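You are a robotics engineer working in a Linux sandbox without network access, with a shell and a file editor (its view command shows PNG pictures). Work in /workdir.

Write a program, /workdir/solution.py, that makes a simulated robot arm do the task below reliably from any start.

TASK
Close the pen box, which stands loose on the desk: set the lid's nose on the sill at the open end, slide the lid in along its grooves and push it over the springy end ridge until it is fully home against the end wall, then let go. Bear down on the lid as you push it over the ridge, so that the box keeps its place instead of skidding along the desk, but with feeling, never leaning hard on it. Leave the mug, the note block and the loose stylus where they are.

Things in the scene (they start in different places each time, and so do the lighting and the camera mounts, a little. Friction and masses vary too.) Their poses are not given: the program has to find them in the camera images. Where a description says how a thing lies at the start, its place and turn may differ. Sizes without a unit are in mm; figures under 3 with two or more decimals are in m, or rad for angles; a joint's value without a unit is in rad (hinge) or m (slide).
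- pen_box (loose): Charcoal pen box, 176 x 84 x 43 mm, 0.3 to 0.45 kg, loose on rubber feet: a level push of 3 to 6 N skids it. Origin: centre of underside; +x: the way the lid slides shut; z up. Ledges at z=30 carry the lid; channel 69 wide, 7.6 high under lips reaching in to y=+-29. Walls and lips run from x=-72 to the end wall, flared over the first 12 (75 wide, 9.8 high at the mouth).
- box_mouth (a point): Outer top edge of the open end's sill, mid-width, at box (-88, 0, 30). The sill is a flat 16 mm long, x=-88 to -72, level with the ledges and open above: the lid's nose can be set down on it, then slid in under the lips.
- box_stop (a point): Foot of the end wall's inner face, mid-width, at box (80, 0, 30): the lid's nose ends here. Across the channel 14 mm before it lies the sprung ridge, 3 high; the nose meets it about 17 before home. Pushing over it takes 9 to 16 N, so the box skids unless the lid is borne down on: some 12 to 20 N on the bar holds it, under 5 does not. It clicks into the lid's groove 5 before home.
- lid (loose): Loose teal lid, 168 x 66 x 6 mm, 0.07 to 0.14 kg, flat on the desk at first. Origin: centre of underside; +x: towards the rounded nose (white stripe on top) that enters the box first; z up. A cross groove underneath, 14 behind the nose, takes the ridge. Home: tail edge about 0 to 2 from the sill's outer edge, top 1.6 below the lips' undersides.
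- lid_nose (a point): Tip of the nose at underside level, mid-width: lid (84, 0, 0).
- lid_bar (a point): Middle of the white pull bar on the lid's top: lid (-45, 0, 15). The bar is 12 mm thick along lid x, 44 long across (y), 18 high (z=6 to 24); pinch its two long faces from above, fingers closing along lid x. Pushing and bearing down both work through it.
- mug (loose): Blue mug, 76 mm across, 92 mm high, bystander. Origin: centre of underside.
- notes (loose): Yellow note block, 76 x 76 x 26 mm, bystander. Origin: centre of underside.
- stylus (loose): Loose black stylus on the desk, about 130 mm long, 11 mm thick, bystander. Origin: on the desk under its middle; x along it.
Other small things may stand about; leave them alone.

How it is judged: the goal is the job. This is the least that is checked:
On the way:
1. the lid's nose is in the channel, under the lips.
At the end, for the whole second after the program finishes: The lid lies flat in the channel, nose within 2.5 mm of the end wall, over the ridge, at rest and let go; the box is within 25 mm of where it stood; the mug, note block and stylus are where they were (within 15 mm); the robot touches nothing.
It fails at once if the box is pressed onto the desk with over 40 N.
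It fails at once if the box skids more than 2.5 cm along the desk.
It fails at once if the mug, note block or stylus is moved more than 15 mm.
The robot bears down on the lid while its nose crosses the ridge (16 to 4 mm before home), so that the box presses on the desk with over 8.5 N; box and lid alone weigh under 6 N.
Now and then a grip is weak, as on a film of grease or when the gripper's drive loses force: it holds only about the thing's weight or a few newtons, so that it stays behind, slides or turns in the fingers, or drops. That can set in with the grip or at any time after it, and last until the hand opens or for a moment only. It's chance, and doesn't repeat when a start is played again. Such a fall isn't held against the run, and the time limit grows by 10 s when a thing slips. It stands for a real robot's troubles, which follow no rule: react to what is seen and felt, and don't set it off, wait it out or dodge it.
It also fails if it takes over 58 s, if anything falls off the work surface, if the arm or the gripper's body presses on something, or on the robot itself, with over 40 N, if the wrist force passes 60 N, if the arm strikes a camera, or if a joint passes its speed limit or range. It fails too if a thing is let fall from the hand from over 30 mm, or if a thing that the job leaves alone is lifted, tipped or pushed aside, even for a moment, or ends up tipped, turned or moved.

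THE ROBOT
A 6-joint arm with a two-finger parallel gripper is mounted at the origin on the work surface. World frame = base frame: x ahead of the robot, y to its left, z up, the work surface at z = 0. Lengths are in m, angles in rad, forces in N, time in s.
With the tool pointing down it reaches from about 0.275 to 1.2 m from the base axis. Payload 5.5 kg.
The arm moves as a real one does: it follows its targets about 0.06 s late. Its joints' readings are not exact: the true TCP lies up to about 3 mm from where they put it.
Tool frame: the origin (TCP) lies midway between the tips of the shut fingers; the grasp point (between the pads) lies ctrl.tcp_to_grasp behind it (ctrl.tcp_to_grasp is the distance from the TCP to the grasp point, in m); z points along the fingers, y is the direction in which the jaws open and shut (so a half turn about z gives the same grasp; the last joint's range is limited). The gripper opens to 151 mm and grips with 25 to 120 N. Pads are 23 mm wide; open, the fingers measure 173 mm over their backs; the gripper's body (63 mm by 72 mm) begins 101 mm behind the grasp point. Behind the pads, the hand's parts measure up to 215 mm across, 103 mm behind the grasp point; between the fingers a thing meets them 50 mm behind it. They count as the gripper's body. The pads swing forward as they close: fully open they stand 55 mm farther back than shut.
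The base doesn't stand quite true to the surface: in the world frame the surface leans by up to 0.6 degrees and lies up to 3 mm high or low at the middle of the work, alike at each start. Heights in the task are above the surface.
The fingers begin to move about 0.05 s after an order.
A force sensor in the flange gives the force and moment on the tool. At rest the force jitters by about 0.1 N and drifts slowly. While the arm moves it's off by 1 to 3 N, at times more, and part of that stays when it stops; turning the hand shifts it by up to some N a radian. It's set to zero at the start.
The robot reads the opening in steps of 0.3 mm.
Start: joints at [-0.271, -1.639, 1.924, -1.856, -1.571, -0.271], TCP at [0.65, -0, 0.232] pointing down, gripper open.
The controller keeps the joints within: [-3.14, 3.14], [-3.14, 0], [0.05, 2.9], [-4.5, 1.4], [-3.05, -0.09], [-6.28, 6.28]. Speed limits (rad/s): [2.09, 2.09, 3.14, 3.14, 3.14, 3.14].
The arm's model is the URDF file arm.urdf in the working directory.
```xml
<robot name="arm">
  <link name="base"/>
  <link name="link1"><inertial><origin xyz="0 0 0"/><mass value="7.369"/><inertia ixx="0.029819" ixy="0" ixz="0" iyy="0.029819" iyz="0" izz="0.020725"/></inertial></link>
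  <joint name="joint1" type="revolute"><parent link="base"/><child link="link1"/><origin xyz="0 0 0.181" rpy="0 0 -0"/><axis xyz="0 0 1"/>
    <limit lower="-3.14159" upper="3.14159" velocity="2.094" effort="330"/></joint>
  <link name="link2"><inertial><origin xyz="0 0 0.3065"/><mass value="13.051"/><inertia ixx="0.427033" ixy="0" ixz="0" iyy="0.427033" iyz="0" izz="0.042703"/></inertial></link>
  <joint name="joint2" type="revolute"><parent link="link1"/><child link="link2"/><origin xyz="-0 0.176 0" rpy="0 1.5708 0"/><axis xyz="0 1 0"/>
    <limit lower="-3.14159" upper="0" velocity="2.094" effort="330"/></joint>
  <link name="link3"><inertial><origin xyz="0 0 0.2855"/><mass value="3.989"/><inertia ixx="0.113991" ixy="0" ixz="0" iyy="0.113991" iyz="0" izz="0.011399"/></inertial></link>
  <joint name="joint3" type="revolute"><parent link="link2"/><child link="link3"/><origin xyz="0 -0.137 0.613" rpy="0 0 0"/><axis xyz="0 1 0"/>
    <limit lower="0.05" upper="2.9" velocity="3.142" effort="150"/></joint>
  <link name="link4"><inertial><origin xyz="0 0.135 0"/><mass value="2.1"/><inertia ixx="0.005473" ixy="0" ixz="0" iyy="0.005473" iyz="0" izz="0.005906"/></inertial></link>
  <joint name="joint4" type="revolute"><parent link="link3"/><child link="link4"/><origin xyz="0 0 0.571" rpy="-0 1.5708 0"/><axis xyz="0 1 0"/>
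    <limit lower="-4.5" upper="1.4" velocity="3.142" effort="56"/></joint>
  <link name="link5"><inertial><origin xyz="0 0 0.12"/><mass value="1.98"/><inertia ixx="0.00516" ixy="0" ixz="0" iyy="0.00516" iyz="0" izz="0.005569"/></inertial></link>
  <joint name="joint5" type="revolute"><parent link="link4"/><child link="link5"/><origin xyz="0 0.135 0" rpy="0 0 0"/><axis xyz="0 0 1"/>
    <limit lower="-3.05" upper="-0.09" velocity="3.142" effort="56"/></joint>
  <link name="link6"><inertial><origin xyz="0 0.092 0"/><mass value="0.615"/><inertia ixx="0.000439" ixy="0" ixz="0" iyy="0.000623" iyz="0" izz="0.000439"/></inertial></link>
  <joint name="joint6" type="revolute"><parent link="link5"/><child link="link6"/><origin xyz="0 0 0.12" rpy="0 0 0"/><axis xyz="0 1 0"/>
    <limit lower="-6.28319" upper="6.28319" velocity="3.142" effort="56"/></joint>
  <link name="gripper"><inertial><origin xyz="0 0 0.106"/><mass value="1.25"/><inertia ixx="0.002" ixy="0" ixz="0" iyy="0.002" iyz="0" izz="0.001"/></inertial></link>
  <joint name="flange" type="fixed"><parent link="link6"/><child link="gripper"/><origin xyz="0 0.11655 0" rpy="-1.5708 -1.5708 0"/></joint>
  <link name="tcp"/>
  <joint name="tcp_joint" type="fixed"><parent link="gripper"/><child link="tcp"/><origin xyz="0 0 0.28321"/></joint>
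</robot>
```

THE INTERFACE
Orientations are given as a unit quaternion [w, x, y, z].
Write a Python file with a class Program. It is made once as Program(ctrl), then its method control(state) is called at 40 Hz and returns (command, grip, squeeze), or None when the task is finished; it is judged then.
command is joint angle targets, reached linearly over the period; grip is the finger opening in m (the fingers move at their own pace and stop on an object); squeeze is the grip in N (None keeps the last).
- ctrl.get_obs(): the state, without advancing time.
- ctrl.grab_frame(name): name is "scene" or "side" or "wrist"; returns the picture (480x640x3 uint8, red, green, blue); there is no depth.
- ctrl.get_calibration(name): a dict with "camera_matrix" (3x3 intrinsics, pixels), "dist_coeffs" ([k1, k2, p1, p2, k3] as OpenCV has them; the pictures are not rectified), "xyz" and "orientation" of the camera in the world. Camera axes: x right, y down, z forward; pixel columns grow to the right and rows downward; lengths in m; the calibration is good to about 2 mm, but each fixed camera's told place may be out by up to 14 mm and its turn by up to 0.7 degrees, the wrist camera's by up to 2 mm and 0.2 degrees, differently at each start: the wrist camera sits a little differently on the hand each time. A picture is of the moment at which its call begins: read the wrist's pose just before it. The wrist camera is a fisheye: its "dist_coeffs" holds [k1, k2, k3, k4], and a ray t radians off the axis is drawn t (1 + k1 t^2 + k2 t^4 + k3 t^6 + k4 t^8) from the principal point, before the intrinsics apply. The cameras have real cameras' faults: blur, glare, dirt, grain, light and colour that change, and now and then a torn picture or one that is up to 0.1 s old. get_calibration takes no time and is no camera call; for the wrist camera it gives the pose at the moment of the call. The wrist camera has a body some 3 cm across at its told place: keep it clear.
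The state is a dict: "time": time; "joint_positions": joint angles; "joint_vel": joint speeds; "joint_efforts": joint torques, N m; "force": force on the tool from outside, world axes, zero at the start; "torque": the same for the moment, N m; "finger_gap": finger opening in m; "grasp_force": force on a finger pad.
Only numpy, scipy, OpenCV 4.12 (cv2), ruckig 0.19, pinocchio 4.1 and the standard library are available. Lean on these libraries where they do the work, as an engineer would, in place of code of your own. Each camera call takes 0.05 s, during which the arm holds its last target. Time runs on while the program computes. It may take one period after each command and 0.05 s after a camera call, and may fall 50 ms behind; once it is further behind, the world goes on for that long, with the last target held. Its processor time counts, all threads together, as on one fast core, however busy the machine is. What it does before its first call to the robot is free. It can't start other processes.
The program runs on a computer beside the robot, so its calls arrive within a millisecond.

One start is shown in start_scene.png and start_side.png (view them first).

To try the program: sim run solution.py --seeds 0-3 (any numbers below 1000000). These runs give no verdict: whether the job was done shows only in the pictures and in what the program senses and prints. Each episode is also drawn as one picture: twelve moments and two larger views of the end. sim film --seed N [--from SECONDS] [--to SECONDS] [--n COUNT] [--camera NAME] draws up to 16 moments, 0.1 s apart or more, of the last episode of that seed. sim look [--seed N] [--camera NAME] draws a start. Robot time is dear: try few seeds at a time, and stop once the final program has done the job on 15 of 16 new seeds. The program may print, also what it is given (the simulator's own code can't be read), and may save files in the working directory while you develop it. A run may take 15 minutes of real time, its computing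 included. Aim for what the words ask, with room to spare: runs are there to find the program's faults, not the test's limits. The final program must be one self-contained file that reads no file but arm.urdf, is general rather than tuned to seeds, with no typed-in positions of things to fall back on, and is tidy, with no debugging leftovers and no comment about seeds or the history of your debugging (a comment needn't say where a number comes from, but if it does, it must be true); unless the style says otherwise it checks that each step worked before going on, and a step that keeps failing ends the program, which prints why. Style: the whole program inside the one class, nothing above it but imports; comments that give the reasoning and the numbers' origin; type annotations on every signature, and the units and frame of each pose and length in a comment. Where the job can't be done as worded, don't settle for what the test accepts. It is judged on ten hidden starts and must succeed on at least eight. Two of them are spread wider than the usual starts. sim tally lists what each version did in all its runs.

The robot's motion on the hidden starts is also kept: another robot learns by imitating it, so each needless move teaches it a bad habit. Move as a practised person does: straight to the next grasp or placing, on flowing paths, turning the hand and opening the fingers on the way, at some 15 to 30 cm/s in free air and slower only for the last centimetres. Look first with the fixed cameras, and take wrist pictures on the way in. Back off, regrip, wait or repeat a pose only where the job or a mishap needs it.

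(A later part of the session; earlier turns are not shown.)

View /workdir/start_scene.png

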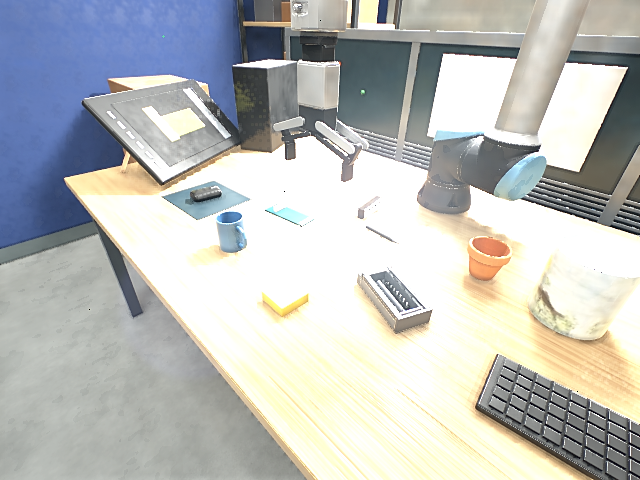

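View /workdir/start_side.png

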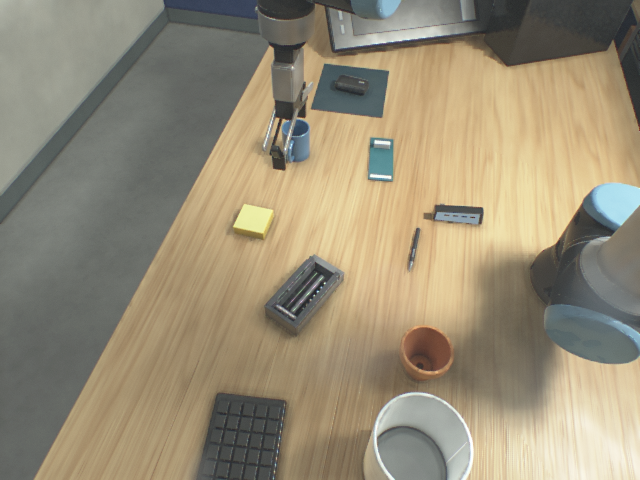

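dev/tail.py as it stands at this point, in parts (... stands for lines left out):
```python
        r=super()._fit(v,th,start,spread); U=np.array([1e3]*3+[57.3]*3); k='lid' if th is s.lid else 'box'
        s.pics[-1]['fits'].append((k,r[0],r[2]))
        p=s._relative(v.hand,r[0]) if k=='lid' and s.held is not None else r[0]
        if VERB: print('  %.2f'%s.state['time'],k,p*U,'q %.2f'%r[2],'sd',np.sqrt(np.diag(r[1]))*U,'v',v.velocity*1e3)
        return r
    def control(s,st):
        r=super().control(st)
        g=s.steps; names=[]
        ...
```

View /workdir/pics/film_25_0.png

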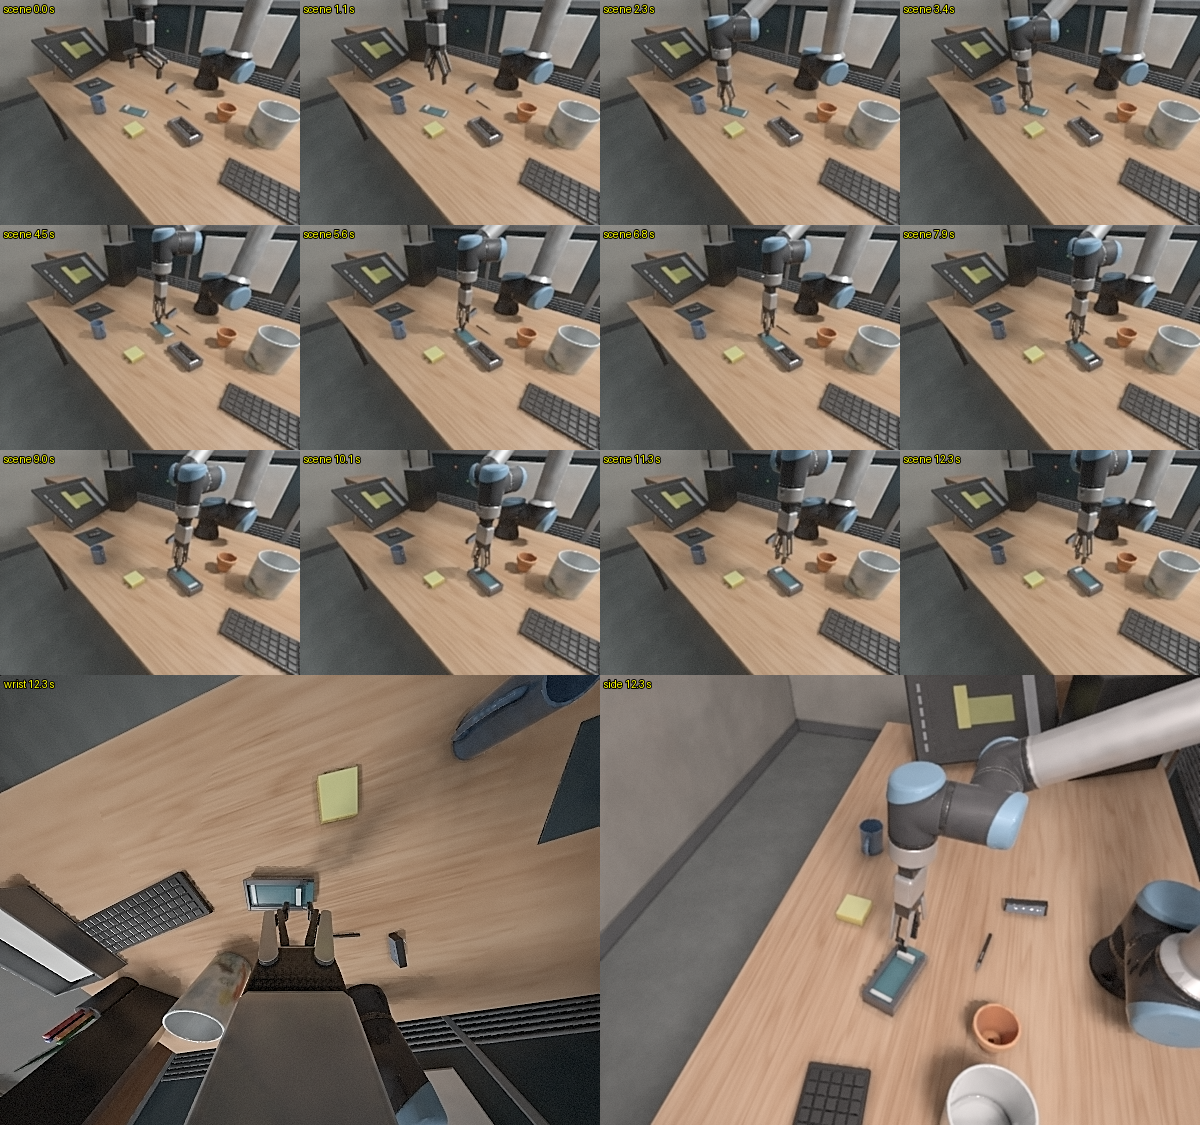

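```bash
cd /workdir; python3 - <<'E'
s=open('solution.py').read()
def rep(a,b):
    global s
    assert a in s,a
    s=s.replace(a,b)
a=s.index('    def _job('); b=s.index('    # ------------------------------------------------------------------ where things are')
s=s[:a]+'''    def _job(self) -> Iterator[None]:
        for attempt in range(self.TRIES):
            try:
                if attempt:
                    yield from self._recover()
                if self.box.pose is None or self.lid.pose is None:
                    self._survey()
                if not self._is_home():
                    if self.held is None:
                        yield from self._pick()
                    if not self._in_channel():
                        yield from self._carry()
                        yield from self._set_on_sill()
                    yield from self._slide_home()
                yield from self._let_go()
                yield from self._rise(0.05)
                if not (self._look_again() and self._is_home()):
                    raise self.Mishap("the lid is not seen lying home")
                print("The box is closed.")
                return
            except self.Mishap as mishap:
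                self.trouble = mishap
                print(f"{self.state['time']:.1f} s: {mishap}")
                yield from self._halt()
        if self.held is not None:
            yield from self._put_down()
        print(f"Giving up after {self.TRIES} tries: {self.trouble}")

    def _survey(self) -> None:
        """Finds lid, box and anything tall with the fixed cameras."""
        views = [self._look(name) for name in ("side", "scene")]
        for name, thing in (("lid", self.lid), ("box", self.box)):
            if thing.pose is None:
                thing.pose = self._find(views, thing)
                thing.cov = np.diag(self.DESK_SPREAD ** 2)
            if thing.pose is None:
                raise self.Mishap(f"the fixed cameras do not find the {name}")
        # Something stands where both cameras see no wood, both low down and at carrying height.
        standing = np.ones(self.grid.shape[:2], bool)
        for view in views:
            self._hide(view, self.lid.pose, (-0.1, 0.1), (-0.05, 0.05), (0, 0.024))
            self._hide(view, self.box.pose, (-0.105, 0.105), (-0.06, 0.06), (0, 0.043))
            for z in (0.01, self.CARRY_Z):
                cool = self._top_view(view, view.cues, z)[..., 0]
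                clutter = (cool > np.percentile(cool, 30) + 7) & (self._top_view(view, view.hidden, z) == 0)
                standing &= cv2.dilate(clutter.astype(np.uint8), np.ones((3, 3))) > 0
        self.tall = self.grid[standing]

    def _pick(self) -> Iterator[None]:
        """Comes down on the bar in one curve, taking wrist pictures on the way, and pinches it."""
        def look() -> None:
            self._track(self._look("wrist"), self.lid)

        def watch(left: float) -> None:
            if left < 0.025 and not self._seen_close(self.lid):
                raise self.Mishap("the wrist camera does not find the lid where it was expected")
            if self._force()[2] > 12.0:  # the stall for a picture alone can read 8 N
                raise self.Mishap("the fingers touched something on the way down")

        self.opening = self.OPENING
        self._zero_sensor()
        goal, way = self._grasp(), []
        if not self._over_bar():
            drop = self.hand[2] - goal[2]
            height = min(0.13, drop)  # m: the curve passes over anything as high as the mug
            way = [(self.hand + self._raised(goal, drop - 0.2 * height)) / 2,
                   self._raised(goal, height), self._raised(goal, height / 2)]
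        yield from self._glide(way, self._grasp, looks={0.08: look, 0.04: look, 0.018: look}, watch=watch)
        for _ in range(24):  # 0.6 s: time enough to shut fully
            # Briskly up to the bar, then gently, or the pads knock the lid against the desk.
            self.opening = max(min(self.opening - 0.04 * self.DT, 0.015), 0.0)
            # The pads swing forward as they close, so the hand gives way to what they push down.
            self.hand[2] += 2e-5 * max(self._force()[2] - 4.0, 0.0)
            yield
            if self.state["grasp_force"] > 0.95 * self.SQUEEZE:
                break
        self.opening, self.gap = 0.0, self.state["finger_gap"]
        if not self.GAP_ON_BAR[0] < self.gap < self.GAP_ON_BAR[1]:
            raise self.Mishap(f"the fingers closed to {1000 * self.gap:.1f} mm, not on the bar")
        if self.state["grasp_force"] < 0.5 * self.SQUEEZE:
            raise self.Mishap(f"the grip is only {self.state['grasp_force']:.0f} N")
        # The pads centre the bar and square the lid; height and side offset stay as they were.
        self.held = np.r_[-self.BAR_X, self._relative(self.hand, self.lid.pose)[1:3], 0, 0, 0]
        self.held_cov = np.diag(np.array([0.0015, 0.002, 0.002, 0.004, 0.004, 0.003]) ** 2)

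    def _carry(self) -> Iterator[None]:
        """Takes the lid in an arc to just above the sill, low and nose first so the box stays in view."""
        def over_sill() -> np.ndarray:
            return self._hand_for(self.LANDING_X, self.SILL_Z + 0.005, self.DIP)

        def look() -> None:
            view = self._look("wrist")
            self._check_hold(view)
            self._track(view, self.box)

        def watch(left: float) -> None:
            self._check_gap()
            if left < 0.025 and not self._seen_close(self.box):
                raise self.Mishap("the wrist camera does not find the box where it was expected")

        if not self._seen_close(self.box):  # so far the desk under the lid is the best guide to its height
            self.box.pose[2], self.box.cov[2, 2] = np.clip(self.lid.pose[2], -0.005, 0.005), 0.002 ** 2
        start = self._off_box()
        run = np.clip(-self._relative(over_sill(), self.hand)[0], 0.06, 0.14)  # m along the box's axis
        ending = [self._hand_for(self.LANDING_X - 0.025, self.CARRY_Z, self.DIP),
                  self._hand_for(self.LANDING_X, self.CARRY_Z - 0.004, self.DIP)]
        way = [*start, self._at_height((start or [self.hand])[-1], self.CARRY_Z),
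               self._hand_for(self.LANDING_X - 0.5 * run, self.CARRY_Z + 0.004, 0.0), *ending]
        if not self._is_clear([self.hand, *way]):
            way = [*way[:-3], *self._hop(way[-4], ending[0]), *ending]
        yield from self._glide(way, over_sill, end_speed=self.TOUCH_SPEED, watch=watch,
                               looks={-0.025: lambda: self._check_hold(self._look("wrist")),
                                      0.075: look, 0.042: look, 0.018: look})

    def _set_on_sill(self) -> Iterator[None]:
        """Lowers the nose until it is felt on the sill, which also settles the heights."""
        self._zero_sensor()
        while (load := np.mean(self.readings, axis=0)[2] - self.tare[2]) < 1.8:
            self._check_gap()
            if self._nose_in_box()[2] < self.SILL_Z - 0.011:
                raise self.Mishap("the nose missed the sill")
            self.hand[2] -= self.TOUCH_SPEED * self.DT
            yield
        give = load * (self.NOSE[0] - self.BAR_X) ** 2 / self.PITCH_STIFFNESS  # m
        miss = self._nose_in_box()[2] + give - self.SILL_Z  # m
        # Box and lid were each misjudged along the camera's rays, as their covariances record,
        # so sharing out the error in height also mends the error across the channel.
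        variance = self.box.cov[2, 2] + self.held_cov[2, 2]
        self.box.pose[:3] += miss * self.box.cov[:3, 2] / variance
        self.held[:3] -= miss * self.held_cov[:3, 2] / variance

    def _slide_home(self) -> Iterator[None]:
        """Slides the lid along the box's axis while the downward force is servoed.

        The cameras place the end wall only to some 4 mm, so the finish goes by feel: the push
        rises at the ridge, falls away at the click and rises again at the wall.
        """
        x, _, z = self._place(self._relative(self.box.pose, self._lid_now(self.hand)), self.NOSE)
        dipped = not self._in_channel()
        speed, peak, clicked, jammed, astray = 0.0, 0.0, False, 0, None
        while True:
            self._check_gap()
            left = self.STOP_X - self._nose_in_box()[0]  # m to go
            force, moment = (self.readings[-1] - self.tare).reshape(2, 3) @ self._matrix(self.box.pose)[:3, :3]
            down = force[2]
            lever = max(left - 0.039, 0.0)  # m from the bar to the sill's edge, where the lid rests
            push = (moment[1] + lever * down) / self.SENSOR_HEIGHT  # far less noisy than the force
            resistance = push - 0.25 * down  # N beyond the lid's measured friction on the ledges
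            if left > 0.028:
                jammed = jammed + 1 if resistance > 3.0 else 0
                if jammed >= 3:
                    raise self.Mishap("the lid jammed on its way in")
            elif not clicked:
                peak = max(peak, resistance)
                clicked = peak > 4.0 and resistance < 0.0 and left < 0.012
            elif resistance > 5.0:
                return
            if left < -0.009:
                raise self.Mishap("no click and end wall were felt")

            # Slow through the flare, brisk along the channel, slow over the ridge (m/s).
            wanted = np.interp(left, [0.024, 0.062, 0.110, 0.138], [0.016, 0.085, 0.085, 0.03])
            speed += np.clip((0.01 if clicked else wanted) - speed, -0.3 * self.DT, 0.2 * self.DT)
            x += speed * self.DT
            # The load goes on only once the bar is over the box, or the box would tip. A stiff
            # ridge gets a little more, since the feet hold about 0.9 of what is on them.
            bear = np.interp(left, [0.030, 0.046, 0.1, 0.14], [self.BEARING, self.RESTING, self.RESTING, 2.0])
            bear = max(bear, min(1.1 * push, self.MOST_BEARING)) if left < 0.028 else bear
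            give = lever ** 2 / self.PITCH_STIFFNESS + 1 / self.ARM_STIFFNESS  # m/N
            z += np.clip(0.2 * min(give, 2e-4) * (down - bear), -0.0003, 0.0003)
            if not self.SILL_Z - 0.012 < z < self.SILL_Z + 0.008:
                raise self.Mishap("the lid is not resting on the ledges")
            # The groove has crossed the sill's edge once the nose is at x = -68 mm.
            target = self._hand_for(x, z, dipped * np.interp(x, [-0.061, -0.030], [self.DIP, 0.0]))
            astray = self.hand - target if astray is None else 0.8 * astray  # fades out the start's offset
            self.hand = target + astray
            yield

    def _let_go(self) -> Iterator[None]:
        """Opens the fingers; that also draws them back and so takes the load off."""
        if self.held is not None:
            self.lid.pose, self.held = self._lid_now(), None
        self.opening = self.OPENING
        for _ in range(40):
            if self.state["finger_gap"] > 0.022:
                return
            yield

    def _rise(self, height: float) -> Iterator[None]:
        """Lifts the empty hand by height (m), levelling it."""
        top = self._raised(self.hand, height) * [1, 1, 1, 0, 0, 1]
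        yield from self._glide([self._raised(self.hand, 0.6 * height)], lambda: top)

    # ------------------------------------------------------------------ checks and recovery

    def _check_gap(self) -> None:
        gap = self.state["finger_gap"]
        if abs(gap - self.gap) > 0.002:  # a sound grip keeps its gap to 0.7 mm under any load here
            raise self.Slip(f"the finger gap went from {1000 * self.gap:.1f} to {1000 * gap:.1f} mm")

    def _check_hold(self, view: SimpleNamespace) -> None:
        """Refines the lid's pose in the hand; two pictures running must agree that it has slipped."""
        spread = np.array([0.003, 0.003, 0.006, 0.04, 0.04, 0.004])
        for last in (False, True):
            pose, cov, matched = self._fit(view, self.lid, self._lid_now(view.hand), spread)
            held = self._relative(view.hand, pose)
            if matched > 0.4 and np.all(abs(held - self.held) < [0.005, 0.005, 0.006, 0.06, 0.05, 0.03]):
                turn = block_diag(self._matrix(view.hand)[:3, :3].T, np.eye(3))
                cov = turn @ (cov + self._depth_cov(view, pose, 0.02)) @ turn.T
                self.held, self.held_cov = self._fuse(self.held, self.held_cov, held, cov)
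                return
            if not last:
                view = self._look("wrist")
        raise self.Slip("the lid has moved in the fingers")

    def _recover(self) -> Iterator[None]:
        """Gets back to a state from which the job can go on, with as little motion as will do."""
        self.box.cov = None if self.box.pose is None else self.box.cov + np.diag([1e-5, 1e-5, 0, 0, 0, 1e-4])
        if self.lid.pose is None or self.box.pose is None:
            return
        if self.held is not None and self.state["finger_gap"] > self.GAP_ON_BAR[0]:
            if not isinstance(self.trouble, self.Slip) and not self._in_channel():
                return  # still well held: the carry backs off the box and makes a new approach
            yield from self._put_down()
        yield from self._let_go()
        found = self._look_again()
        if not (found and self._over_bar()):
            yield from self._rise(max(0.12 - self.hand[2], 0.03))
            if not self._look_again():
                self.lid.pose = None

    def _put_down(self) -> Iterator[None]:
        """Lets go of the lid: in the channel if that carries it, otherwise where it was picked up."""
        if not self._in_channel():
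            place = self._near(self._compose(self.lid.pose, self._relative(self.held, np.zeros(6))))
            above = self._raised(place, 0.012)  # m: the lid may hang that much lower than it did
            way = self._off_box()
            if np.linalg.norm((self.hand - place)[:2]) > 0.01:
                way.append(self._at_height((way or [self.hand])[-1], self.CARRY_Z))
                ending = self._at_height(place, self.CARRY_Z + 0.01)
                way += [ending] if self._is_clear([*way, ending]) else self._hop(way[-1], ending)
            if way or self.hand[2] > above[2]:
                yield from self._glide(way, lambda: above, end_speed=self.TOUCH_SPEED)
            self._zero_sensor()
            while self.hand[2] > place[2] and self._force()[2] < 5.0:
                self.hand[2] -= self.TOUCH_SPEED * self.DT
                yield
        yield from self._let_go()

    def _look_again(self) -> bool:
        """Finds the loose lid near where it last was, with the wrist camera; tries two pictures."""
        for _ in range(2):
            view, found = self._look("wrist"), []
            # It may lie on the desk, in the channel, on the rim, or lean with its nose on the sill.
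            for z, pitch in ((0.0, 0.0), (self.SILL_Z, 0.0), (0.041, 0.0), (0.017, -0.2)):
                guess = np.r_[self.lid.pose[:2], self.box.pose[2] + z, 0, pitch, self.lid.pose[5]]
                start = self._scan(view, self.lid, guess, 0.03, 0.175)[1]
                pose, cov, matched = self._fit(view, self.lid, start, np.array([0.01, 0.01, 0.005, 0.04, 0.04, 0.05]))
                found.append((matched + self._scan(view, self.lid, pose, 0.0, 0.0)[0], pose, cov))
            score, pose, cov = max(found, key=lambda item: item[0])
            if score < 0.9:
                continue
            self.lid.pose, self.lid.cov = pose, cov + self._depth_cov(view, pose, 0.012)
            if self._in_channel():  # then only its place along the channel is open
                self._track(view, self.box)
                self.lid.pose = self._compose(self.box.pose, [self._relative(self.box.pose, pose)[0], 0, self.SILL_Z, 0, 0, 0])
                self.lid.cov = np.diag(np.array([0.001, 0.001, 0.001, 0.004, 0.004, 0.005]) ** 2)
            elif abs(pose[2]) < 0.008 and abs(pose[3:5]).max() < 0.06:  # flat on the desk
                flat = np.diag(np.r_[1, 1, self.DESK_SPREAD[2:5], 1] ** 2)
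                self.lid.pose, self.lid.cov = self._fuse(pose, self.lid.cov, pose * [1, 1, 0, 0, 0, 1], flat)
            return True
        return False

'''+s[b:]
a=s.index('    def _in_channel('); b=s.index('    def _hand_for(')
s=s[:a]+'''    def _in_channel(self) -> bool:
        """Whether the lid is far enough under the lips (35 mm) for the box to carry it."""
        x, y, z = self._nose_in_box()
        yaw = self._relative(self.box.pose, self._lid_now())[5]
        return bool(x > self.LIPS_X + 0.035 and abs(y) < 0.008 and abs(z - self.SILL_Z) < 0.009 and abs(yaw) < 0.1)

    def _is_home(self) -> bool:
        """Whether the lid is past the click, 5 mm before home, from where the ridge draws it in."""
        return self._in_channel() and self._nose_in_box()[0] > self.STOP_X - 0.005

    @staticmethod
    def _seen_close(thing: SimpleNamespace) -> bool:
        """Whether the wrist camera has placed the thing better than the fixed ones can."""
        return bool(np.trace(thing.cov[:2, :2]) < 0.011 ** 2)

    def _grasp(self) -> np.ndarray:
        """The hand's pose for pinching the bar."""
        return self._near(self._compose(self.lid.pose, [self.BAR_X, 0, self.TIP_Z, 0, 0, 0]))

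    def _over_bar(self) -> bool:
        """Whether the open fingers can go straight to the grasp without brushing the bar."""
        offset = self._relative(self._grasp(), self.hand)
        return bool(np.linalg.norm(offset[:2]) < 0.008 + 0.5 * max(offset[2] - 0.02, 0) and abs(offset[5]) < 0.2)

    def _at_height(self, hand: np.ndarray, z: float) -> np.ndarray:
        """The hand's pose, levelled and raised if need be to hold the lid z (m) above the desk."""
        return np.r_[hand[:2], max(hand[2], self.box.pose[2] + z - self.held[2]), 0, 0, hand[5]]

    def _off_box(self) -> list[np.ndarray]:
        """Hand poses that draw the nose straight back, if it is in or at the box's mouth."""
        x, y, z = self._nose_in_box()
        if not (-0.1 < x < 0.0 and abs(y) < 0.03 and z < 0.043):
            return []
        back = np.r_[self._matrix(self.box.pose)[:3, :3] @ [-0.11 - x, 0, 0.004], 0, 0, 0]
        return [self.hand + 0.6 * back, self.hand + back]

    def _is_clear(self, way: Sequence[np.ndarray]) -> bool:
        """Whether the lid stays 20 mm from anything tall on straight lines between hand poses."""
        tall = np.c_[self.tall, np.zeros(len(self.tall))]
        for first, second in zip(way, way[1:]):
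            for hand in np.linspace(first, second, 5):
                lid = self._matrix(self._lid_now(hand))
                if np.any(np.all(abs((tall - lid[:3, 3]) @ lid[:3, :2]) < [0.104, 0.053], axis=1)):
                    return False
        return True

    def _hop(self, first: np.ndarray, second: np.ndarray) -> list[np.ndarray]:
        """Hand poses that take the lid from first to second over anything as high as the 92 mm mug."""
        up, down = self._at_height(first, 0.125), self._at_height(second, 0.125)
        return [up, 0.8 * up + 0.2 * down, 0.2 * up + 0.8 * down, down]

'''+s[b:]
a=s.index('    def _top_view('); b=s.index('    def _pieces(')
s=s[:a]+'''    def _top_view(self, view: SimpleNamespace, image: np.ndarray, z: float) -> np.ndarray:
        """An image from this view redrawn over self.grid, true for what lies at world height z (m)."""
        coarse = cv2.resize(self.grid, None, fx=0.25, fy=0.25)
        pixels = self._project(view, np.dstack([coarse, np.full(coarse.shape[:2], z)]))
        return cv2.GaussianBlur(self._sample(image, cv2.resize(pixels, None, fx=4, fy=4)), (0, 0), 0.8)

'''+s[b:]
rep("self._top_view(view, z), axis","self._top_view(view, view.cues, z), axis")
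rep("""        if self.held is not None:
            self._hide(view, self._lid_now(view.hand)""","""        if thing is self.box:
            self._hide(view, self._lid_now(view.hand)""")
rep('''        # Blur and glare make a thing look up to 2 % too large or small, hence too near or far.
        depth = np.r_[0.012 * (pose[:3] - view.xyz), 0, 0, 0]
        thing.pose, thing.cov = self._fuse(thing.pose, thing.cov, pose,
                                           cov + np.outer(blur, blur) + np.outer(depth, depth))
        return True
''','''        cov += np.outer(blur, blur) + self._depth_cov(view, pose, 0.012)
        thing.pose, thing.cov = self._fuse(thing.pose, thing.cov, pose, cov)
        return True

    @staticmethod
    def _depth_cov(view: SimpleNamespace, pose: np.ndarray, share: float) -> np.ndarray:
        """Pose covariance for blur and glare, which put a thing's apparent distance out by share."""
        depth = np.r_[share * (pose[:3] - view.xyz), 0, 0, 0]
        return np.outer(depth, depth)
''')
rep("from scipy.spatial","from scipy.linalg import block_diag\nfrom scipy.spatial")
rep("    BEARING = 17.0  # N downward over the ridge: the task asks for 12 to 20\n","    BEARING, MOST_BEARING = 17.0, 20.0  # N downward over the ridge: the task says 12 to 20\n")
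rep("LANDING_X = -0.081  # box frame: the nose is set down just short of the sill's middle\n","LANDING_X = -0.080  # box frame: the nose is set down on the sill's middle\n    CARRY_Z = 0.052  # the lid's underside above the desk: clears the 43 mm box\n    TOUCH_SPEED = 0.015  # m/s\n")
rep("TRIES = 4","TRIES = 5")
rep("GAP_ON_BAR = (0.004, 0.012)  # m: the squeezed 12 mm bar reads about 7.5 mm","GAP_ON_BAR = (0.002, 0.014)  # m: squeezed, the 12 mm bar reads about 6 mm")
rep('''        due = sorted((((gone[-1] - at) if at > 0 else -at, look) for at, look in (looks or {}).items()),
                     key=lambda item: item[0])''','''        due = sorted(((gone[-1] - at if at > 0 else -at, look) for at, look in (looks or {}).items()
                      if abs(at) < gone[-1]), key=lambda item: item[0])''')
rep('''        self.opening = self.OPENING
        self.steps''','''        self.opening = self.OPENING  # m, commanded
        self.gap = 0.0  # m, the finger gap that the grip began with
        self.trouble: Exception | None = None
        self.steps''')
rep("while it is held\n","while it is held\n        self.held_cov = np.zeros((6, 6))\n")
rep("        self.ctrl = ctrl\n","        self.ctrl = ctrl\n        self.state: dict[str, Any] = {}\n")
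open('solution.py','w').write(s)
t=open('dev/tail.py').read()
t=t.replace("    def control(s,st):","""    def _hop(s,a,b):
        print('HOP'); return super()._hop(a,b)
    def _survey(s):
        super()._survey(); s.pics[-1]['tall']=s.tall
    def control(s,st):""").replace("if VERB: print('  %.2f'","if VERB>1: print('  %.2f'").replace("VERB=True","VERB=1")
open('dev/tail.py','w').write(t)
E
cat > dev/sm.py <<'E'
from lg import *
for n,(L,M,P) in enumerate(runs()):
    M=np.array(M); sl=np.where(M=='_slide_home')[0]; out=f'run{n} T {L[-1,0]:.1f} lid {P[2]["lid"][:2]*1e3 if len(P)>2 else 0}'
    dt=np.diff(L[:,0]); out+=f' stalls {[(round(float(L[i,0]),1),round(float(dt[i]),2)) for i in np.where(dt>.08)[0]]}'
    if len(sl):
        S=L[sl]; x=S[:,13]*1e3; push=S[:,20]/.41; pre=x<50; r=np.where((x>52)&(push-.25*S[:,18]>3))[0]
        out+=f' | entry push {(-S[pre,16]).max():.1f} res {(push+(np.maximum(.041-S[:,13],0)/.41-.25)*S[:,18])[pre].max():.1f} Fy {abs(S[pre,17]).max():.1f} Mz {abs(S[pre,21]).max():.2f}' if pre.any() else ''
        if len(r):
            w=(x>x[r[0]])&(x<x[r[0]]+13); out+=f' | ridge {x[r[0]]:.1f} end +{x[-1]-x[r[0]]:.1f} peak {push[w].max():.1f} down {S[w,18].min():.1f}-{S[w,18].max():.1f} max {S[:,18].max():.1f} last push {push[-1]:.1f}'
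    pk=M=='_pick'; out+=f' | close Fz {L[pk,18].max():.0f} gap {L[np.where(pk)[0][-1]+2,22]*1e3:.1f} q lid {min(f[2] for p in P[:9] for f in p["fits"] if f[0]=="lid"):.2f} box {min([f[2] for p in P for f in p["fits"] if f[0]=="box"]+[1]):.2f}'
    print(out)
E
dev/go.sh 2-7; cd dev; python3 sm.py
```

```text
seed 2: ran (12.6 s, 0.42 s of it while the program computed)
  peaks (forces smoothed over 0.04 s; joint_speed as a share of its limit): {'wrist_N': 25.56, 'joint_speed': 0.24}
  printed:
    0.00 _pick lid [ 548.8 -168.7    0.     0.     0.    67.5] box [478.8 140.    0.    0.    0.  442.5] held None nose [-215.8 -131.4    0. ]
    3.27 _carry lid [ 531.3 -188.6   -1.1    0.     0.    66.8] box [478.8 140.   -1.1   0.    0.  442.5] held [ 45.    0.  -10.4   0.    0.    0. ] nose [-238.3 -118.2    0.3]
    5.03 _set_on_sill lid [ 531.3 -188.6   -1.1    0.     0.    66.8] box [467.8 122.6   0.    0.   -0.  443.7] held [ 43.3  -0.4 -11.4   0.    0.   -0. ] nose [-79.6   0.4  35.2]
    5.65 _slide_home lid [ 531.3 -188.6   -1.1    0.     0.    66.8] box [467.5 123.4  -1.    0.   -0.  443.7] held [ 43.1  -0.8 -10.5   0.    0.   -0. ] nose [-80.7  -0.6  28.2]
    10.12 _let_go lid [467.8 118.9  27.   -0.1   0.1  83.7] box [467.5 123.4  -1.    0.   -0.  443.7] held None nose [79.6 -0.8 27.9]
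    10.30 _rise lid [467.8 118.9  27.   -0.1   0.1  83.7] box [467.5 123.4  -1.    0.   -0.  443.7] held None nose [79.6 -0.8 27.9]
    The box is closed.
    11.25  lid [467.1 119.5  29.3   0.   -0.   83.8] box [467.5 123.3  -0.7   0.   -0.  443.8] held None nose [80.2 -0.  30. ]
seed 3: ran (22.65 s, 0.38 s of it while the program computed)
  peaks (forces smoothed over 0.04 s; joint_speed as a share of its limit): {'wrist_N': 20.39, 'joint_speed': 0.26}
  printed:
    0.00 _pick lid [ 440.  -223.7    0.     0.     0.    76. ] box [466.2 177.5   0.    0.    0.  468. ] held None nose [-302.2  104.5    0. ]
    3.48 _carry lid [ 429.7 -221.8   -1.4   -0.     0.    74.4] box [466.2 177.5  -1.4   0.    0.  468. ] held [ 45.    0.  -10.3   0.    0.    0. ] nose [-299.1  111.4    0.3]
    5.66 _set_on_sill lid [ 429.7 -221.8   -1.4   -0.     0.    74.4] box [454.4 174.5   0.2  -0.   -0.  467.3] held [ 44.   -1.1 -10.5   0.1  -0.1   0.1] nose [-79.8   0.1  35.2]
    6.28 _slide_home lid [ 429.7 -221.8   -1.4   -0.     0.    74.4] box [453.7 175.2  -0.9  -0.   -0.  467.3] held [43.8 -1.4 -9.6  0.1 -0.1  0.1] nose [-81.   -0.8  28.2]
    10.61 _let_go lid [457.  168.4  27.1  -0.1   0.1 107.3] box [453.7 175.2  -0.9  -0.   -0.  467.3] held None nose [76.5 -1.2 27.8]
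    10.78 _rise lid [457.  168.4  27.1  -0.1   0.1 107.3] box [453.7 175.2  -0.9  -0.   -0.  467.3] held None nose [76.5 -1.2 27.8]
    11.7 s: the lid is not seen lying home
    11.73 _halt lid [445.4 165.5  28.3  -0.3   1.1 108.4] box [453.7 175.2  -0.9  -0.   -0.  467.3] held None nose [77.2 12.4 27.6]
    11.81 _pick lid [445.4 165.5  28.4   0.1   1.2 108.3] box [453.7 175.2  -0.9  -0.   -0.  467.3] held None nose [77.2 12.3 27.5]
    13.13 _carry lid [444.9 165.5  27.   -0.1   1.  108.4] box [453.7 175.2  -0.9  -0.   -0.  467.3] held [ 45.    0.  -10.3   0.    0.    0. ] nose [77.1 12.3 26.8]
    14.86 _set_on_sill lid [444.9 165.5  27.   -0.1   1.  108.4] box [453.7 175.2  -0.9  -0.   -0.  467.3] held [ 43.6  -2.4 -12.2   0.1  -0.1   0.1] nose [-79.6   0.5  34.9]
    15.11 _slide_home lid [444.9 165.5  27.   -0.1   1.  108.4] box [454.9 173.9   1.1  -0.   -0.  467.3] held [ 44.   -1.7 -13.8   0.1  -0.1   0.1] nose [-78.    1.7  28.1]
    20.0 s: no click and end wall were felt
    20.03 _halt lid [444.9 165.5  27.   -0.1   1.  108.4] box [454.9 173.9   1.1  -0.   -0.  467.3] held [ 44.   -1.7 -13.8   0.1  -0.1   0.1] nose [89.4 -1.4 23.4]
    20.06 _recover lid [454.5 179.8  24.8  -0.1   0.1 107.3] box [454.9 173.9   1.1  -0.   -0.  467.3] held None nose [89.7 -1.4 23.4]
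    20.23 _rise lid [446.3 175.9  30.4  -0.   -0.  107.6] box [444.6 181.2   0.4  -0.   -0.  467.6] held None nose [78.4  0.  30. ]
    The box is closed.
    21.23  lid [445.5 178.   30.5  -0.   -0.  106.9] box [444.4 181.4   0.5  -0.   -0.  467. ] held None nose [80.5  0.  30. ]
seed 4: ran (12.7 s, 0.3 s of it while the program computed)
  peaks (forces smoothed over 0.04 s; joint_speed as a share of its limit): {'wrist_N': 21.5, 'joint_speed': 0.28}
  printed:
    0.00 _pick lid [ 531.2 -205.     0.     0.     0.    80.5] box [521.2 182.5   0.    0.    0.  440.5] held None nose [-296.5  -73.9    0. ]
    3.25 _carry lid [ 536.6 -199.5   -2.1    0.     0.    80. ] box [521.2 182.5  -2.1   0.    0.  440.5] held [ 45.   -0.  -10.3   0.    0.    0. ] nose [-290.5  -79.4    0.3]
    5.12 _set_on_sill lid [ 536.6 -199.5   -2.1    0.     0.    80. ] box [529.8 182.9  -1.7  -0.   -0.  441.5] held [ 43.7  -0.5 -11.6   0.   -0.    0. ] nose [-79.9   0.3  35.2]
    5.75 _slide_home lid [ 536.6 -199.5   -2.1    0.     0.    80. ] box [529.6 183.8  -2.7  -0.   -0.  441.5] held [ 43.5  -0.8 -10.7   0.   -0.    0. ] nose [-81.   -0.6  28.2]
    10.22 _let_go lid [530.2 178.6  25.4  -0.1   0.   81.4] box [529.6 183.8  -2.7  -0.   -0.  441.5] held None nose [78.9 -1.4 28. ]
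    10.40 _rise lid [530.2 178.6  25.4  -0.1   0.   81.4] box [529.6 183.8  -2.7  -0.   -0.  441.5] held None nose [78.9 -1.4 28. ]
    The box is closed.
    11.35  lid [529.  179.2  27.6  -0.   -0.   81.5] box [529.6 183.4  -2.4  -0.   -0.  441.5] held None nose [79.8 -0.  30. ]
seed 5: ran (13.0 s, 0.28 s of it while the program computed)
  peaks (forces smoothed over 0.04 s; joint_speed as a share of its limit): {'wrist_N': 24.08, 'joint_speed': 0.33}
  printed:
    0.00 _pick lid [ 451.2 -211.2    0.     0.     0.    84.5] box [496.2 235.    0.    0.    0.   77. ] held None nose [-361.7  -45.5    0. ]
    3.38 _carry lid [ 450.5 -206.7   -1.5   -0.     0.    85. ] box [496.2 235.   -1.5   0.    0.   77. ] held [ 45.    0.  -10.4   0.    0.    0. ] nose [-357.8  -43.6    0.3]
    5.45 _set_on_sill lid [ 450.5 -206.7   -1.5   -0.     0.    85. ] box [497.5 233.3  -2.2  -0.   -0.   77.1] held [ 43.2  -0.3 -11.2  -0.1   0.   -0. ] nose [-79.9   0.3  35.5]
    6.00 _slide_home lid [ 450.5 -206.7   -1.5   -0.     0.    85. ] box [497.5 233.5  -2.5  -0.   -0.   77.1] held [ 43.2  -0.4 -10.9  -0.1   0.   -0. ] nose [-80.3  -0.1  27.9]
    10.53 _let_go lid [497.2 229.7  25.7  -0.1   0.   77.1] box [497.5 233.5  -2.5  -0.   -0.   77.1] held None nose [80.2 -0.6 28.1]
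    10.70 _rise lid [497.2 229.7  25.7  -0.1   0.   77.1] box [497.5 233.5  -2.5  -0.   -0.   77.1] held None nose [80.2 -0.6 28.1]
    The box is closed.
    11.65  lid [496.8 230.4  27.6  -0.   -0.   77.1] box [497.5 233.3  -2.4  -0.   -0.   77.1] held None nose [81. -0. 30.]
seed 6: ran (16.44 s, 0.27 s of it while the program computed)
  peaks (forces smoothed over 0.04 s; joint_speed as a share of its limit): {'wrist_N': 25.59, 'joint_speed': 0.27}
  printed:
    0.00 _pick lid [ 537.5 -176.2    0.     0.     0.    79. ] box [533.8 181.3   0.    0.    0.  443.5] held None nose [-271.   -50.8    0. ]
    3.12 _carry lid [ 527.3 -180.6   -0.2    0.     0.    79. ] box [533.8 181.3  -0.2   0.    0.  443.5] held [ 45.   -0.  -10.3   0.    0.    0. ] nose [-276.8  -41.5    0.3]
    3.5 s: the lid has moved in the fingers
    3.54 _halt lid [ 527.3 -180.6   -0.2    0.     0.    79. ] box [533.8 181.3  -0.2   0.    0.  443.5] held [ 45.   -0.  -10.3   0.    0.    0. ] nose [-271.8  -39.5   20.8]
    3.89 _recover lid [ 522.5 -145.3   63.5   -0.1    0.1   80.3] box [533.8 181.3  -0.2   0.    0.  443.5] held None nose [-241.9  -30.5   63.7]
    5.07 _pick lid [ 525.8 -178.5   -0.2    0.     0.    79. ] box [533.8 181.3  -0.2   0.    0.  443.5] held None nose [-274.6  -39.4    0.1]
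    6.82 _carry lid [ 526.  -178.4   -0.     0.     0.    79.1] box [533.8 181.3  -0.    0.    0.  443.5] held [ 45.   -0.  -10.3   0.    0.    0. ] nose [-274.8  -39.9    0.3]
    8.57 _set_on_sill lid [ 526.  -178.4   -0.     0.     0.    79.1] box [528.6 171.8   3.4   0.   -0.1 444.8] held [ 43.3  -0.2 -11.1   0.   -0.    0.1] nose [-80.2   0.2  35.3]
    9.44 _slide_home lid [ 526.  -178.4   -0.     0.     0.    79.1] box [527.8 173.8   0.6   0.   -0.1 444.8] held [42.8 -1.2 -8.6  0.  -0.   0.1] nose [-82.6  -2.1  27.9]
    13.97 _let_go lid [528.3 168.7  29.9  -0.1   0.   84.7] box [527.8 173.8   0.6   0.   -0.1 444.8] held None nose [78.9 -0.9 29.2]
    14.14 _rise lid [528.3 168.7  29.9  -0.1   0.   84.7] box [527.8 173.8   0.6   0.   -0.1 444.8] held None nose [78.9 -0.9 29.2]
    The box is closed.
    15.09  lid [527.5 169.6  30.9   0.   -0.1  84.8] box [527.8 173.6   0.9   0.   -0.1 444.8] held None nose [80.  0. 30.]
seed 7: ran (22.22 s, 0.25 s of it while the program computed)
  peaks (forces smoothed over 0.04 s; joint_speed as a share of its limit): {'wrist_N': 23.02, 'joint_speed': 0.38}
  printed:
    0.00 _pick lid [ 502.5 -137.5    0.     0.     0.   112.5] box [538.8 230.    0.    0.    0.  436. ] held None nose [-297.8   -3.8    0. ]
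    3.05 _carry lid [ 503.3 -145.6   -1.3    0.     0.   112.8] box [538.8 230.   -1.3   0.    0.  436. ] held [ 45.   -0.  -10.3   0.    0.    0. ] nose [-306.    -6.6    0.2]
    5.05 _set_on_sill lid [ 503.3 -145.6   -1.3    0.     0.   112.8] box [542.9 218.1  -0.2   0.   -0.  435.9] held [ 44.1  -0.2 -10.6   0.1  -0.1   0.1] nose [-79.8   0.3  35.2]
    5.75 _slide_home lid [ 503.3 -145.6   -1.3    0.     0.   112.8] box [542.7 219.2  -1.6   0.   -0.  435.9] held [43.9 -0.7 -9.4  0.1 -0.1  0.1] nose [-81.1  -1.   27.8]
    10.22 _let_go lid [542.9 214.1  27.8  -0.1   0.   75.9] box [542.7 219.2  -1.6   0.   -0.  435.9] held None nose [79.1 -1.5 29.4]
    10.40 _rise lid [542.9 214.1  27.8  -0.1   0.   75.9] box [542.7 219.2  -1.6   0.   -0.  435.9] held None nose [79.1 -1.5 29.4]
    11.3 s: the lid is not seen lying home
    11.35 _halt lid [531.  217.3  28.9  -0.1   1.7  77. ] box [542.7 219.2  -1.6   0.   -0.  435.9] held None nose [79.2 12.4 28.1]
    11.43 _pick lid [530.8 217.9  26.1  -0.6   0.4  76.6] box [542.7 219.2  -1.6   0.   -0.  435.9] held None nose [79.8 12.3 27.1]
    12.78 _carry lid [530.4 217.8  26.    0.1   0.4  76.7] box [542.7 219.2  -1.6   0.   -0.  435.9] held [ 45.    0.  -10.3   0.    0.    0. ] nose [79.8 12.1 27.5]
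    14.50 _set_on_sill lid [530.4 217.8  26.    0.1   0.4  76.7] box [542.7 219.2  -1.6   0.   -0.  435.9] held [ 43.9  -1.6 -11.4   0.1  -0.1   0.1] nose [-80.    0.6  35.1]
    14.80 _slide_home lid [530.4 217.8  26.    0.1   0.4  76.7] box [542.9 217.9  -0.    0.   -0.  435.9] held [ 44.2  -1.  -12.8   0.1  -0.1   0.1] nose [-78.7   1.5  27.9]
    19.7 s: no click and end wall were felt
    19.68 _halt lid [530.4 217.8  26.    0.1   0.4  76.7] box [542.9 217.9  -0.    0.   -0.  435.9] held [ 44.2  -1.  -12.8   0.1  -0.1   0.1] nose [89.3 -1.1 24.3]
    19.70 _recover lid [545.3 223.2  24.3  -0.1   0.   75.9] box [542.9 217.9  -0.    0.   -0.  435.9] held None nose [89.6 -1.  24.2]
    19.88 _rise lid [537.8 223.1  29.8   0.   -0.   75.5] box [539.  227.9  -0.2   0.   -0.  435.5] held None nose [79.1  0.  30. ]
    The box is closed.
    20.88  lid [538.3 225.4  29.2  -0.   -0.   75.2] box [539.4 229.7  -0.8  -0.   -0.  435.3] held None nose [79.6 -0.  30. ]
seed 2 drawn, picture: /workdir/pics/film_31_2.png
seed 3 drawn, picture: /workdir/pics/film_31_3.png
seed 4 drawn, picture: /workdir/pics/film_31_4.png
seed 5 drawn, picture: /workdir/pics/film_31_5.png
seed 6 drawn, picture: /workdir/pics/film_31_6.png
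seed 7 drawn, picture: /workdir/pics/film_31_7.png
6 run
run0 T 11.2 lid [ 548.75 -168.75] stalls [(0.0, 0.55)] | entry push 2.1 res 0.2 Fy 1.3 Mz 0.02 | ridge 63.0 end +16.5 peak 15.2 down 16.9-23.6 max 23.6 last push 8.6 | close Fz 17 gap 6.2 q lid 1.00 box 0.91
run1 T 11.7 lid [ 451.25 -211.25] stalls [(0.0, 0.4)] | entry push 2.9 res 0.2 Fy 1.1 Mz 0.06 | ridge 63.6 end +16.5 peak 12.9 down 12.7-24.3 max 24.3 last push 9.1 | close Fz 15 gap 6.2 q lid 1.00 box 0.87
run2 T 21.2 lid [ 440.   -223.75] stalls [(0.0, 0.43)] | entry push 3.1 res 2.6 Fy 1.5 Mz 0.04 | ridge 60.1 end +28.9 peak 12.5 down 6.1-21.8 max 21.8 last push 10.7 | close Fz 15 gap 5.5 q lid 0.93 box 0.13
run3 T 11.3 lid [ 531.25 -205.  ] stalls [(0.0, 0.42)] | entry push 2.9 res 0.1 Fy 1.6 Mz 0.02 | ridge 62.3 end +16.6 peak 12.4 down 15.7-20.8 max 20.8 last push 8.3 | close Fz 15 gap 6.2 q lid 0.89 box 0.95
run4 T 15.1 lid [ 537.5  -176.25] stalls [(0.0, 0.39), (3.5, 0.12)] | entry push 3.2 res 0.2 Fy 1.5 Mz 0.06 | ridge 62.4 end +16.5 peak 14.1 down 15.9-22.6 max 22.6 last push 8.9 | close Fz 16 gap 5.8 q lid 0.55 box 0.82
run5 T 20.9 lid [ 502.5 -137.5] stalls [(0.0, 0.38)] | entry push 2.5 res 1.4 Fy 1.2 Mz 0.02 | ridge 62.7 end +26.2 peak 12.4 down 13.7-20.1 max 20.1 last push 9.5 | close Fz 13 gap 6.2 q lid 1.00 box 0.12
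```

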